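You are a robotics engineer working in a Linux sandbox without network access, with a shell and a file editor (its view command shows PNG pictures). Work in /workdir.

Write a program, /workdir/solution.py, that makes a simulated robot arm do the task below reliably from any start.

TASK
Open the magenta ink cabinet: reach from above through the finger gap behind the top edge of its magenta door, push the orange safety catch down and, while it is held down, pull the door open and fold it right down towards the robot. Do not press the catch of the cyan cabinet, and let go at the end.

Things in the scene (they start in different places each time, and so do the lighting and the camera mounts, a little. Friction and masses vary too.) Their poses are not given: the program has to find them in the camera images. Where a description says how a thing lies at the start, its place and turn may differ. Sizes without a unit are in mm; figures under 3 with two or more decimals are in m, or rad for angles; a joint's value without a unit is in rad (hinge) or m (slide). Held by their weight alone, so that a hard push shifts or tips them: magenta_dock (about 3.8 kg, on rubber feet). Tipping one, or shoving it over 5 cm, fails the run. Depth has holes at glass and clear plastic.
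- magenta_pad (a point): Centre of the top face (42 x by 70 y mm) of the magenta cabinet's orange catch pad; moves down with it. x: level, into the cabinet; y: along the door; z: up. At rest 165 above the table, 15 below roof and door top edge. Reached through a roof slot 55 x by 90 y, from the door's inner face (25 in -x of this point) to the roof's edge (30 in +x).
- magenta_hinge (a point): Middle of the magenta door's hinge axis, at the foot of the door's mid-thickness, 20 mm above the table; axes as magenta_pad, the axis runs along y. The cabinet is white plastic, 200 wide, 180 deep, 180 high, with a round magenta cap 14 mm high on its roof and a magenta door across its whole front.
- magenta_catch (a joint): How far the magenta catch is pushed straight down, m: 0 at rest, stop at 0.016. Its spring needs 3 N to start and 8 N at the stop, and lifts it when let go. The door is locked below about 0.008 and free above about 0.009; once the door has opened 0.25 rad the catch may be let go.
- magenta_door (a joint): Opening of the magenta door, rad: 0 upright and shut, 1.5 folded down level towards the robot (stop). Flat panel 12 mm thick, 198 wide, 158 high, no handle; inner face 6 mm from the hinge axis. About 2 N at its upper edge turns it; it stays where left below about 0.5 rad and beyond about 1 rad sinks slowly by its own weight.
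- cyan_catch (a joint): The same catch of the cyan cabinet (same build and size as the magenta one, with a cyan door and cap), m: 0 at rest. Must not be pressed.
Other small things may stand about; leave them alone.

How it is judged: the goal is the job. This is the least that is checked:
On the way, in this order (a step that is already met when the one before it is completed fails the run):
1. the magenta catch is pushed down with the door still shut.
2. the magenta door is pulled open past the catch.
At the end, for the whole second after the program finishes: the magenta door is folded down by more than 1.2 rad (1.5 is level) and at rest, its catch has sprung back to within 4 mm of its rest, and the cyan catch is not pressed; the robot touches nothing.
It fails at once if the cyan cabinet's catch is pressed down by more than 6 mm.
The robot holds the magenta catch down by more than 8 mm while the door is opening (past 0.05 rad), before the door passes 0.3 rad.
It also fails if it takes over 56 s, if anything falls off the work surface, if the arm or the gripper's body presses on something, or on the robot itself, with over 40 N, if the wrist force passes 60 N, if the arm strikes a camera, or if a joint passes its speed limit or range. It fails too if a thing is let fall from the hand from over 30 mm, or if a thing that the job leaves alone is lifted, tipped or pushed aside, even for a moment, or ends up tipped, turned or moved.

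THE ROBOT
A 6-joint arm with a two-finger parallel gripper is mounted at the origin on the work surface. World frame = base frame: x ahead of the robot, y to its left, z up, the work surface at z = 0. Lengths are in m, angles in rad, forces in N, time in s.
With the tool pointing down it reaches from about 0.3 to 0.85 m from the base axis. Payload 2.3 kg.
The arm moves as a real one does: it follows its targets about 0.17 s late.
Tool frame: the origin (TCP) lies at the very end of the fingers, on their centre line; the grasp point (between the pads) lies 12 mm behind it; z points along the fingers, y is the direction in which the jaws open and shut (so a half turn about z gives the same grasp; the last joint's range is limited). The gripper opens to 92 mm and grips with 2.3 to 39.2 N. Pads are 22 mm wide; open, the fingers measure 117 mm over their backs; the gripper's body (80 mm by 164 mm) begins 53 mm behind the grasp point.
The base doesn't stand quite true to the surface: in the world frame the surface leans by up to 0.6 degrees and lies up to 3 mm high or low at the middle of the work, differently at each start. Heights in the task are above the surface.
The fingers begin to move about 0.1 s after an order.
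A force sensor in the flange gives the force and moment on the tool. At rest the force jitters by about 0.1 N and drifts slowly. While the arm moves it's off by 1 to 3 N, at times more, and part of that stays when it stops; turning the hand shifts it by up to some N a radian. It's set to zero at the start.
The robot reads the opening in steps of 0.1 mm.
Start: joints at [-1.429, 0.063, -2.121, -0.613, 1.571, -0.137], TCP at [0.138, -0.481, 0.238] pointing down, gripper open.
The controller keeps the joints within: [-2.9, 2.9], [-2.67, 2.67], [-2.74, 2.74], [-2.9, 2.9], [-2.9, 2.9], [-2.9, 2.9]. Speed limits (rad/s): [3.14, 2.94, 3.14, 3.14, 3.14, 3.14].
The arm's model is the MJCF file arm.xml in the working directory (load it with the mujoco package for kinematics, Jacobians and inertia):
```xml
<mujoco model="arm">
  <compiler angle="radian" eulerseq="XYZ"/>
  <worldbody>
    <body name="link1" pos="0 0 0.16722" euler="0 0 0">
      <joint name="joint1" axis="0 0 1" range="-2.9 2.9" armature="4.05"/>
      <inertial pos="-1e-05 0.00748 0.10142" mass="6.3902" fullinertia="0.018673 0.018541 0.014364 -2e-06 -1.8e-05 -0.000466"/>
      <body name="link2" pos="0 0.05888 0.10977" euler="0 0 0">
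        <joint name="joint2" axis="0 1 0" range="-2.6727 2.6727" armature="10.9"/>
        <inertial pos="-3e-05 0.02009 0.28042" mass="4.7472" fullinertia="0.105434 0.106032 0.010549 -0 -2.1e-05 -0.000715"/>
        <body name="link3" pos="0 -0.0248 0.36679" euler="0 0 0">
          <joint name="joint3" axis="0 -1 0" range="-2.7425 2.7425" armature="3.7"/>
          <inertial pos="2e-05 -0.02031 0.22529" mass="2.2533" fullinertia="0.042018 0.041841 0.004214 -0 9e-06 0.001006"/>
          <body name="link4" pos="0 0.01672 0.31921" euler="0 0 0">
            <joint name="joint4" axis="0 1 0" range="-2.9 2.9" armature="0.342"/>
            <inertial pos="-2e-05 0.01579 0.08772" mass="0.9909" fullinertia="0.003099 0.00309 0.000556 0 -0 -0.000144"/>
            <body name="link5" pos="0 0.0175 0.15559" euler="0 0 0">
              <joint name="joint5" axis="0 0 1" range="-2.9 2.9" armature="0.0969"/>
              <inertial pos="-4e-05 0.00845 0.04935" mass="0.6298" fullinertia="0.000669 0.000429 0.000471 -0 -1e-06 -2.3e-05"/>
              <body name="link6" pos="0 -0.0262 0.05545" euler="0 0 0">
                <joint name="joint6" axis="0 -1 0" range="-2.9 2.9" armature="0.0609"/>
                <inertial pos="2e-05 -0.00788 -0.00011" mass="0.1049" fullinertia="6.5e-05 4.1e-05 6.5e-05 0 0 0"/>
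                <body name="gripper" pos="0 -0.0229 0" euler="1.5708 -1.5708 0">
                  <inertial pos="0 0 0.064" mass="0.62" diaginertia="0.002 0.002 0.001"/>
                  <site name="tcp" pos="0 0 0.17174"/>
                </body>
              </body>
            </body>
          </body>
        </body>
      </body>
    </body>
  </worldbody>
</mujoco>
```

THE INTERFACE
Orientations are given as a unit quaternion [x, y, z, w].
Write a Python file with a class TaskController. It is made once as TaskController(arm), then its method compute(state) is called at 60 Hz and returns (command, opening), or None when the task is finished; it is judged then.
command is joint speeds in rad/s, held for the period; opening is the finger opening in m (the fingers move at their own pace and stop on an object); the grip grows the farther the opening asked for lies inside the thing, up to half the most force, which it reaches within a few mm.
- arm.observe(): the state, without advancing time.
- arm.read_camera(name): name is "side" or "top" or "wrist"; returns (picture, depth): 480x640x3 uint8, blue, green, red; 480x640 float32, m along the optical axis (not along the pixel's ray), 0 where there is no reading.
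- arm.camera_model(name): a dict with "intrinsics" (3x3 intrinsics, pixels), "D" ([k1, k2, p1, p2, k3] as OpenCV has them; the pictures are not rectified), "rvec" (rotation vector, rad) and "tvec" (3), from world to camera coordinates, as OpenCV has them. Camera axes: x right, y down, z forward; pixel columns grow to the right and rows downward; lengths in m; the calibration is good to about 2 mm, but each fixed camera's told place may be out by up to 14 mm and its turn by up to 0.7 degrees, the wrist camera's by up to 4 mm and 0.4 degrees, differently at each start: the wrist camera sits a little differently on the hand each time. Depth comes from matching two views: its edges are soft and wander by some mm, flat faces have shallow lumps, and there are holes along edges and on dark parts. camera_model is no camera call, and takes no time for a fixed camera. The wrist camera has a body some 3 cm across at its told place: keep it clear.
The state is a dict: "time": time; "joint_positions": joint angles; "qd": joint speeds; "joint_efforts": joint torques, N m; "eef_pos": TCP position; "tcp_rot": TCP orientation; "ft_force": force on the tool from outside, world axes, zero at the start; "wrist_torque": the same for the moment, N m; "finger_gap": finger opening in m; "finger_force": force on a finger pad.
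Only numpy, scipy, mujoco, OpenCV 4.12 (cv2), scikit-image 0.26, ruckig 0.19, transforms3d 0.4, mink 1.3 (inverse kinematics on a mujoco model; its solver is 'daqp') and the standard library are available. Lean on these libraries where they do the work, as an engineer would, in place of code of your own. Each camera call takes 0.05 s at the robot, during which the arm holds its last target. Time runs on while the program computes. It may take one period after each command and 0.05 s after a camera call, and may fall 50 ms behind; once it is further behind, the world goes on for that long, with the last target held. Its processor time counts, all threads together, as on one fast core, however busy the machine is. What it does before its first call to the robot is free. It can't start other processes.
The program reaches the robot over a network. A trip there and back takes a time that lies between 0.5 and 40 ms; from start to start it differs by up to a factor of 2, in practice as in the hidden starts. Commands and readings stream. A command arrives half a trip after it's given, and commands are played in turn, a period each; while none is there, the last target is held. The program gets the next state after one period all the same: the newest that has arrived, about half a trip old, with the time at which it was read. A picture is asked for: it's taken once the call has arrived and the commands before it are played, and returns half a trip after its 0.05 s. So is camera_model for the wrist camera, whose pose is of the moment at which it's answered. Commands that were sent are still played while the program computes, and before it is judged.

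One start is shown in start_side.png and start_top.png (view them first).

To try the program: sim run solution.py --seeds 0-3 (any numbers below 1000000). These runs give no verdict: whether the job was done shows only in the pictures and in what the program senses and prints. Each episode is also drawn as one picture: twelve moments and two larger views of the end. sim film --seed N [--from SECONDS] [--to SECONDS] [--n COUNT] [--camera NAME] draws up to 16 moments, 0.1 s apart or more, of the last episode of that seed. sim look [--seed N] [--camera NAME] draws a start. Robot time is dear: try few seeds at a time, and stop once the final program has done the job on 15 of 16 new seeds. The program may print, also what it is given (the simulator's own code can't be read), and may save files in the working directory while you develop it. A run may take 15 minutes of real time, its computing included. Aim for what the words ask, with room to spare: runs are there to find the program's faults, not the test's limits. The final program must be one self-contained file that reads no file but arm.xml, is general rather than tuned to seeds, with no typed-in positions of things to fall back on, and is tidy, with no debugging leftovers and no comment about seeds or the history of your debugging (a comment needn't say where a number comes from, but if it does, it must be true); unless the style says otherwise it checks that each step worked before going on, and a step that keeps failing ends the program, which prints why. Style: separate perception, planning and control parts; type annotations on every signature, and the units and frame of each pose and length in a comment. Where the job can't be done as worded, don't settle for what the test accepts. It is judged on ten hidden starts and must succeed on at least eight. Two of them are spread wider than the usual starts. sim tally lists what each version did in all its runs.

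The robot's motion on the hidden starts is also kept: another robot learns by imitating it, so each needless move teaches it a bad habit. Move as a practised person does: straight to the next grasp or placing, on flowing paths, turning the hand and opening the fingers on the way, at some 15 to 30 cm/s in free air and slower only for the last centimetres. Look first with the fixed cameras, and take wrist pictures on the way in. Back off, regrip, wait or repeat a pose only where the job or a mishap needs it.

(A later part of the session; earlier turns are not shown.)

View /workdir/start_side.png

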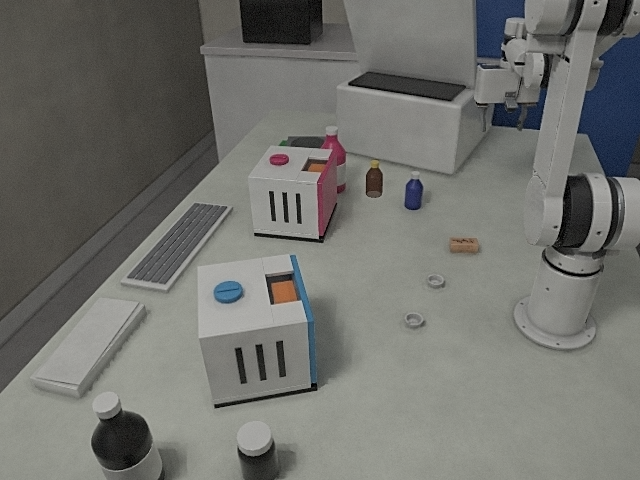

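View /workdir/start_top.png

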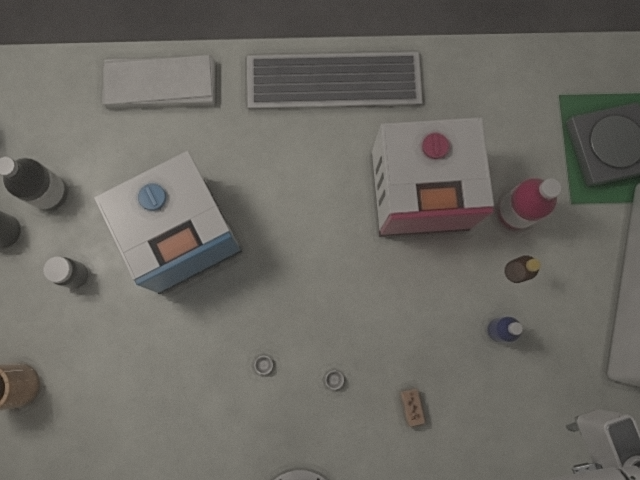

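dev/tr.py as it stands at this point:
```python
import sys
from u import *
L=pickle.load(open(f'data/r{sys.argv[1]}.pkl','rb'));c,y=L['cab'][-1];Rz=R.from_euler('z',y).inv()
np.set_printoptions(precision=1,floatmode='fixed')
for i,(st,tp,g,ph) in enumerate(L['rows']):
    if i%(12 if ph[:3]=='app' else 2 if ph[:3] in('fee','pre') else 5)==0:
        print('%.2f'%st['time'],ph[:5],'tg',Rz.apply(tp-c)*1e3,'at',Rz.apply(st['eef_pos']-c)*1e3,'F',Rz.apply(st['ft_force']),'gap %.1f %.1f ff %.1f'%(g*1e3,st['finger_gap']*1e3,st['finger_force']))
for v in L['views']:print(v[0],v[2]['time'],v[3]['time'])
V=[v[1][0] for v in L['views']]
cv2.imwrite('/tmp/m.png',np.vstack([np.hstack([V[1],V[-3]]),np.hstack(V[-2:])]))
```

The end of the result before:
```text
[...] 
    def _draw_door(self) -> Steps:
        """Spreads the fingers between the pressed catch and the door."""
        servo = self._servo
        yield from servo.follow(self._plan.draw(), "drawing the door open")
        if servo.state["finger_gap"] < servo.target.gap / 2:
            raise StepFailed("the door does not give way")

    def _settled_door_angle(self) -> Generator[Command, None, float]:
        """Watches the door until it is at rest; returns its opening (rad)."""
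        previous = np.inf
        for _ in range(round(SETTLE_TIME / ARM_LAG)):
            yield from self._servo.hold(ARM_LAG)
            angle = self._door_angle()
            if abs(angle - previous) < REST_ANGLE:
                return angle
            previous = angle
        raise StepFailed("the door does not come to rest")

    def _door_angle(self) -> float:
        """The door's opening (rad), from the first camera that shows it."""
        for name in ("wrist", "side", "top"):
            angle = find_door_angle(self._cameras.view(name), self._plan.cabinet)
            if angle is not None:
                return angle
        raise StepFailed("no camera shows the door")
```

```bash
cd /workdir; sim run solution.py --seeds 5000-5007 | tee /tmp/a.txt
cat > dev/mont.py <<'E'
import sys,re,cv2,numpy as np
T=[]
for sd,p in re.findall(r'seed (\d+) drawn, picture: (\S+)',open(sys.argv[1]).read()):
    im=cv2.imread(p);t=np.hstack([np.vstack([im[:225,:300],im[450:675,900:]]),im[675:1125]]);t=cv2.resize(t,(1000,300),interpolation=cv2.INTER_AREA);cv2.putText(t,sd,(210,290),0,.8,(0,255,255),2);T.append(t)
print(len(T))
if len(T)%2:T.append(T[0]*0)
cv2.imwrite('/tmp/m.png',np.vstack([np.hstack(T[i:i+2]) for i in range(0,len(T),2)]))
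E
python dev/mont.py /tmp/a.txt
```

View /tmp/m.png

```text
seed 5000: ran (9.86 s)
  peaks (forces smoothed over 0.04 s; joint_speed as a share of its limit): {'wrist_N': 8.97, 'joint_speed': 0.58}
  printed:
    Done: the door rests at 1.52 rad.
seed 5001: ran (10.19 s)
  peaks (forces smoothed over 0.04 s; joint_speed as a share of its limit): {'wrist_N': 8.51, 'joint_speed': 0.38}
  printed:
    Done: the door rests at 1.52 rad.
seed 5002: ran (10.84 s)
  peaks (forces smoothed over 0.04 s; joint_speed as a share of its limit): {'wrist_N': 8.98, 'joint_speed': 0.49}
  printed:
    Done: the door rests at 1.51 rad.
seed 5003: ran (11.32 s)
  peaks (forces smoothed over 0.04 s; joint_speed as a share of its limit): {'wrist_N': 9.34, 'joint_speed': 0.46}
  printed:
    Done: the door rests at 1.48 rad.
seed 5004: ran (10.07 s)
  peaks (forces smoothed over 0.04 s; joint_speed as a share of its limit): {'wrist_N': 9.03, 'joint_speed': 0.51}
  printed:
    Done: the door rests at 1.49 rad.
seed 5005: ran (10.12 s)
  peaks (forces smoothed over 0.04 s; joint_speed as a share of its limit): {'wrist_N': 8.92, 'joint_speed': 0.57}
  printed:
    Done: the door rests at 1.49 rad.
seed 5006: ran (10.76 s)
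  peaks (forces smoothed over 0.04 s; joint_speed as a share of its limit): {'wrist_N': 9.46, 'joint_speed': 0.43}
  printed:
    Done: the door rests at 1.51 rad.
seed 5007: ran (9.76 s)
  peaks (forces smoothed over 0.04 s; joint_speed as a share of its limit): {'wrist_N': 9.48, 'joint_speed': 0.42}
  printed:
    Done: the door rests at 1.49 rad.
seed 5000 drawn, picture: /workdir/pics/film_24_5000.png
seed 5001 drawn, picture: /workdir/pics/film_24_5001.png
seed 5002 drawn, picture: /workdir/pics/film_24_5002.png
seed 5003 drawn, picture: /workdir/pics/film_24_5003.png
seed 5004 drawn, picture: /workdir/pics/film_24_5004.png
seed 5005 drawn, picture: /workdir/pics/film_24_5005.png
seed 5006 drawn, picture: /workdir/pics/film_24_5006.png
seed 5007 drawn, picture: /workdir/pics/film_24_5007.png
8 run
8
```

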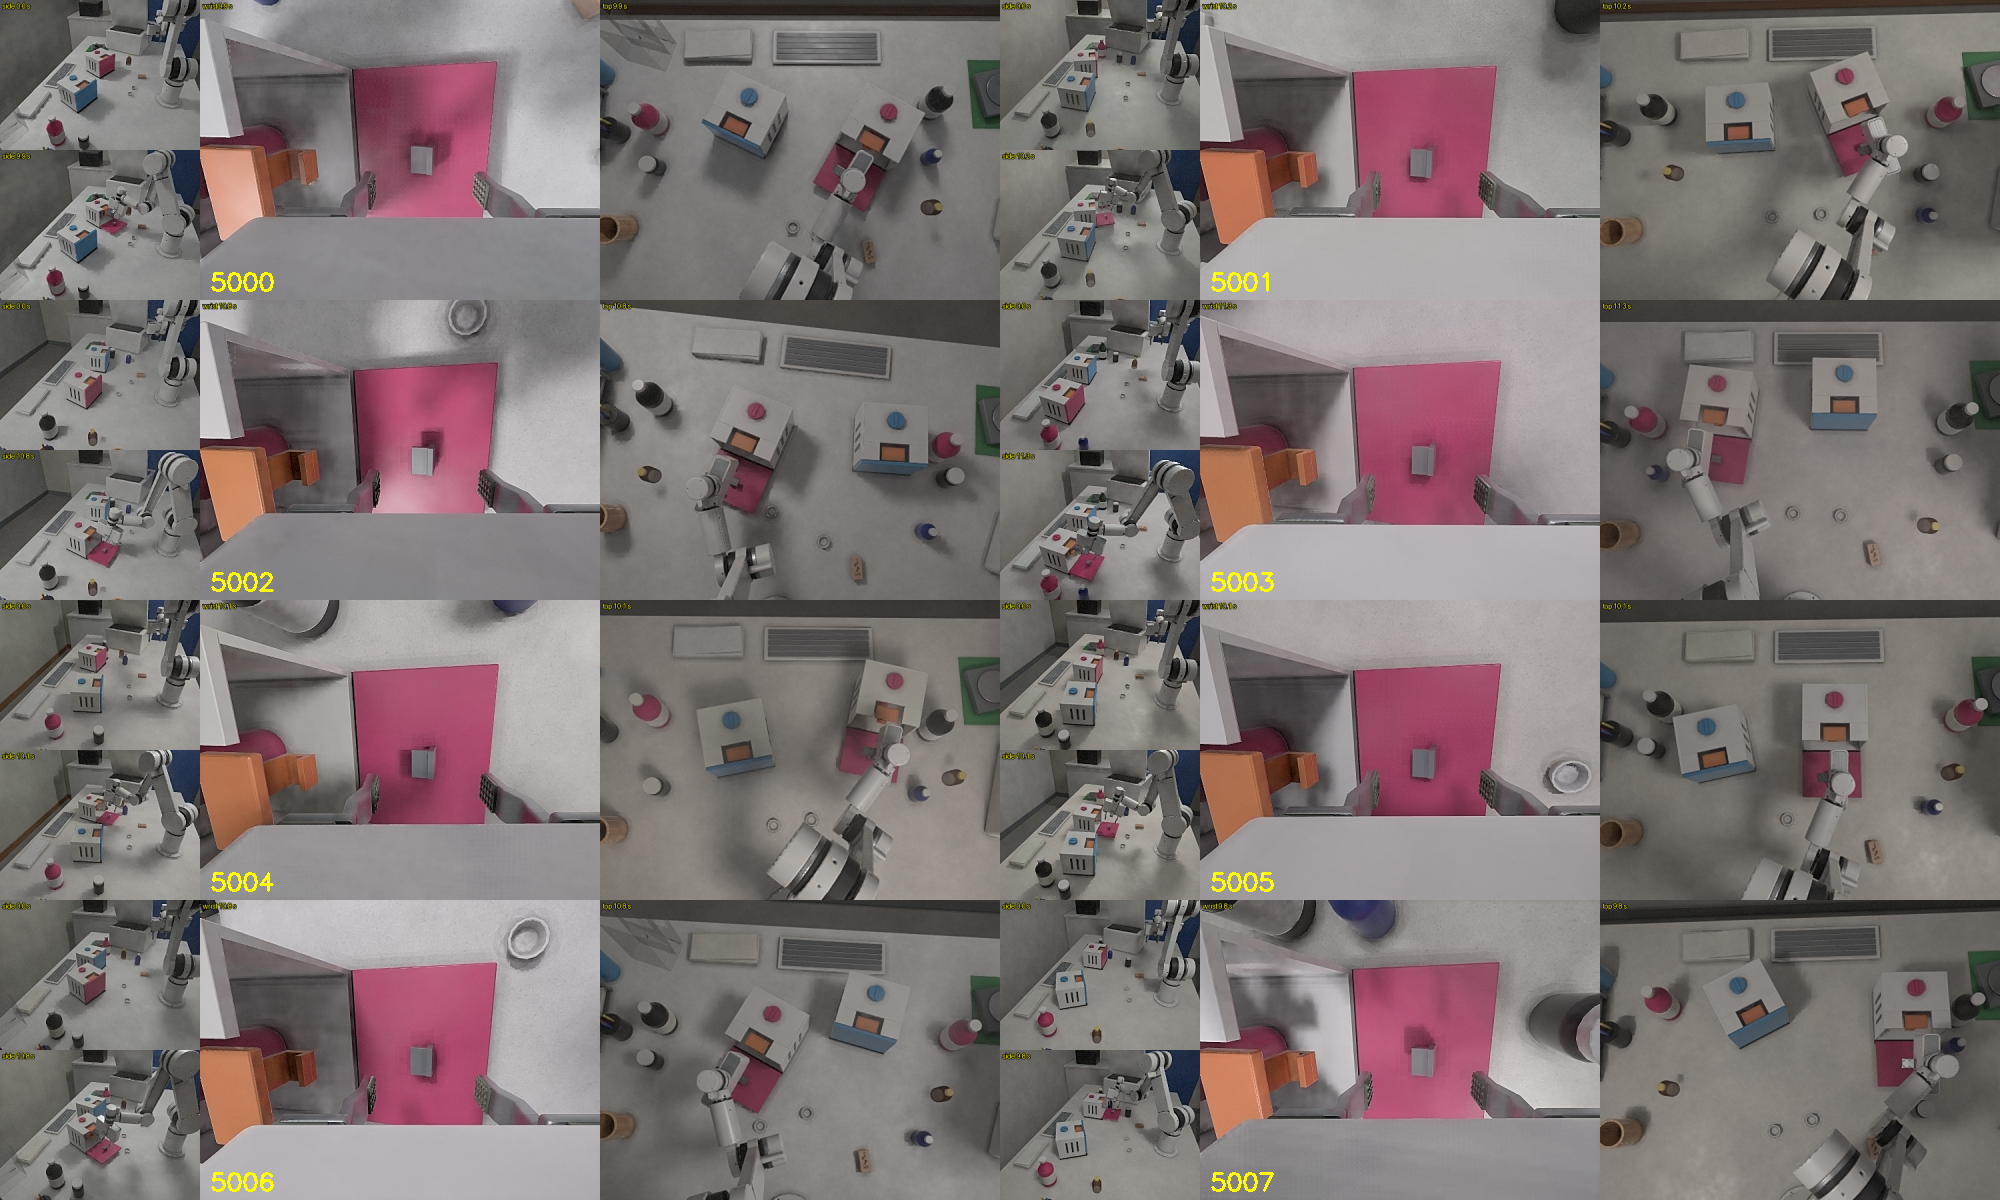

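```bash
cd /workdir; sim run solution.py --seeds 5008-5015 | tee /tmp/b.txt; python dev/mont.py /tmp/b.txt; cp $(sim film --seed 5007 --from 6.2 --to 8.4 --n 12 --camera wrist | awk '{print $NF}' | tail -1) /tmp/z.png; sim tally | tail -8
```

View /tmp/m.png

View /tmp/z.png

```text
seed 5008: ran (11.06 s)
  peaks (forces smoothed over 0.04 s; joint_speed as a share of its limit): {'wrist_N': 8.53, 'joint_speed': 0.51}
  printed:
    Done: the door rests at 1.50 rad.
seed 5009: ran (9.61 s)
  peaks (forces smoothed over 0.04 s; joint_speed as a share of its limit): {'wrist_N': 8.81, 'joint_speed': 0.51}
  printed:
    Done: the door rests at 1.50 rad.
seed 5010: ran (10.04 s)
  peaks (forces smoothed over 0.04 s; joint_speed as a share of its limit): {'wrist_N': 9.98, 'joint_speed': 0.52}
  printed:
    Done: the door rests at 1.47 rad.
seed 5011: ran (11.21 s)
  peaks (forces smoothed over 0.04 s; joint_speed as a share of its limit): {'wrist_N': 9.25, 'joint_speed': 0.43}
  printed:
    Done: the door rests at 1.50 rad.
seed 5012: ran (11.42 s)
  peaks (forces smoothed over 0.04 s; joint_speed as a share of its limit): {'wrist_N': 9.12, 'joint_speed': 0.52}
  printed:
    Done: the door rests at 1.52 rad.
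seed 5013: ran (10.86 s)
  peaks (forces smoothed over 0.04 s; joint_speed as a share of its limit): {'wrist_N': 9.03, 'joint_speed': 0.46}
  printed:
    Done: the door rests at 1.49 rad.
seed 5014: ran (11.17 s)
  peaks (forces smoothed over 0.04 s; joint_speed as a share of its limit): {'wrist_N': 9.98, 'joint_speed': 0.55}
  printed:
    Done: the door rests at 1.47 rad.
seed 5015: ran (10.26 s)
  peaks (forces smoothed over 0.04 s; joint_speed as a share of its limit): {'wrist_N': 9.03, 'joint_speed': 0.52}
  printed:
    Done: the door rests at 1.47 rad.
seed 5008 drawn, picture: /workdir/pics/film_32_5008.png
seed 5009 drawn, picture: /workdir/pics/film_32_5009.png
seed 5010 drawn, picture: /workdir/pics/film_32_5010.png
seed 5011 drawn, picture: /workdir/pics/film_32_5011.png
seed 5012 drawn, picture: /workdir/pics/film_32_5012.png
seed 5013 drawn, picture: /workdir/pics/film_32_5013.png
seed 5014 drawn, picture: /workdir/pics/film_32_5014.png
seed 5015 drawn, picture: /workdir/pics/film_32_5015.png
8 run
8
version 1, dev/probe.py: 6 runs, on seeds 0-5; peak wrist force 0 N, highest fall 0 mm, largest shift of a thing to be left alone 0 mm
version 2, dev/logged.py: 1 runs, on seeds 0; peak wrist force 9 N, highest fall 0 mm, largest shift of a thing to be left alone 0 mm
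version 3, dev/logged.py: 2 runs, on seeds 1,111; peak wrist force 10 N, highest fall 0 mm, largest shift of a thing to be left alone 0 mm
version 4, dev/logged.py: 1 runs, on seeds 115; peak wrist force 14 N, highest fall 0 mm, largest shift of a thing to be left alone 0 mm
version 5, dev/logged.py: 1 runs, on seeds 119; peak wrist force 10 N, highest fall 0 mm, largest shift of a thing to be left alone 0 mm
version 6, dev/logged.py: 2 runs, on seeds 110,139; peak wrist force 11 N, highest fall 0 mm, largest shift of a thing to be left alone 0 mm
version 7, dev/logged.py: 3 runs, on seeds 103,120,136; peak wrist force 9 N, highest fall 0 mm, largest shift of a thing to be left alone 0 mm
version 8, solution.py as it stands: 16 runs, on seeds 5000-5015; peak wrist force 10 N, highest fall 0 mm, largest shift of a thing to be left alone 0 mm
```

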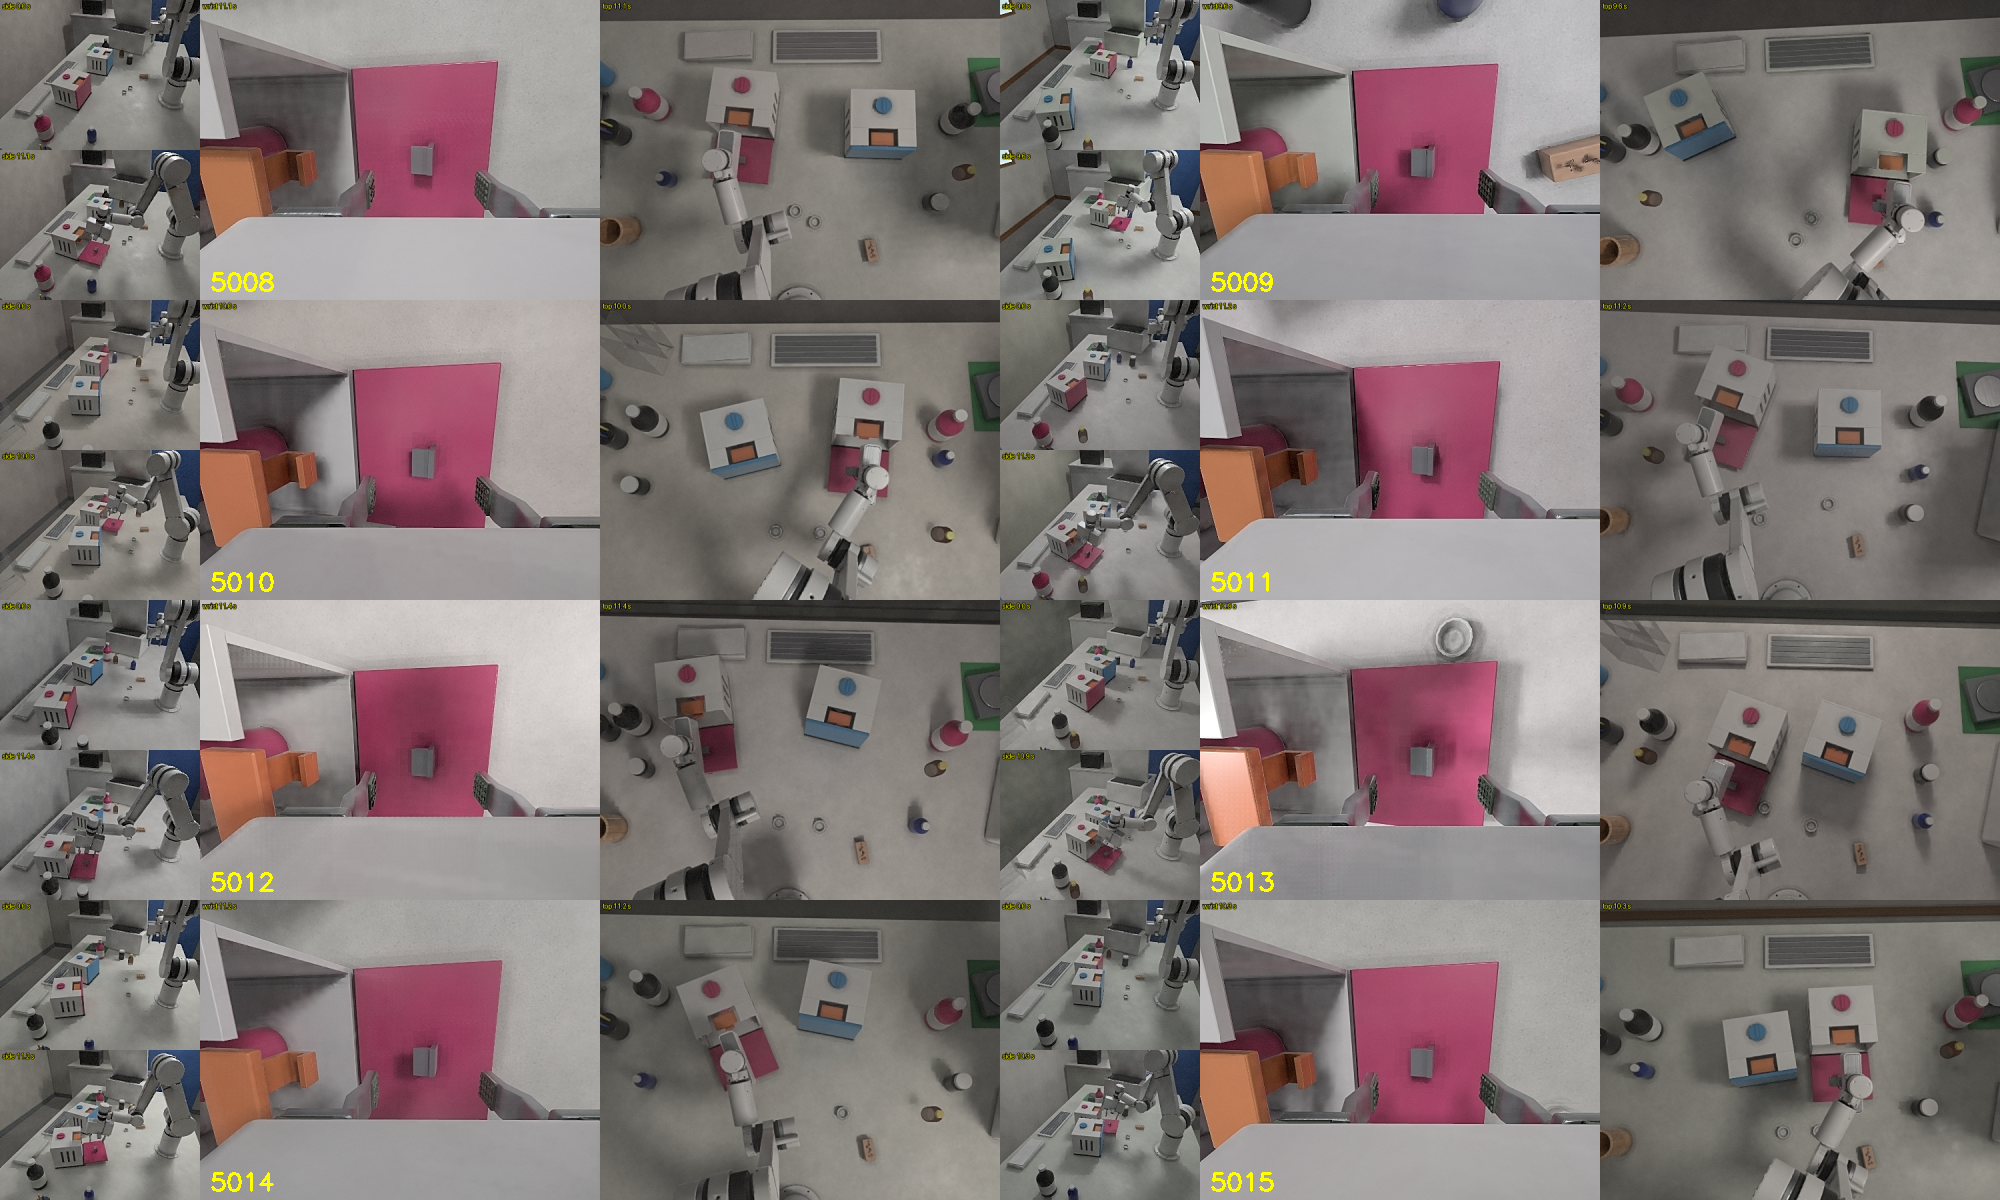

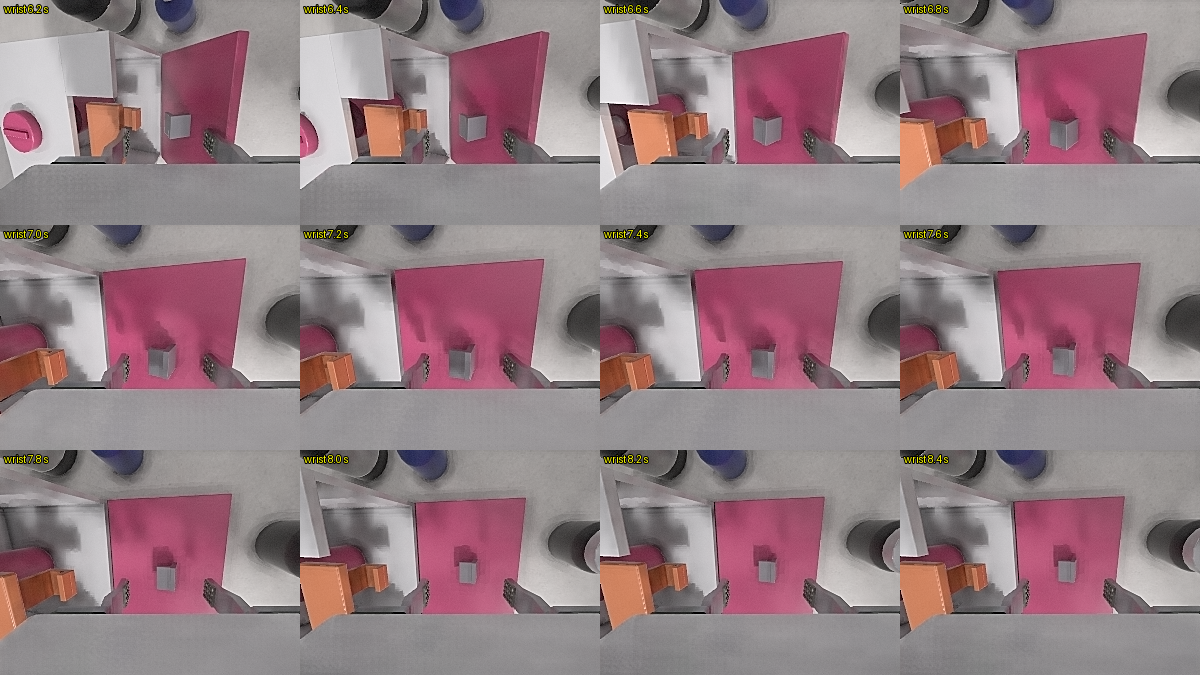

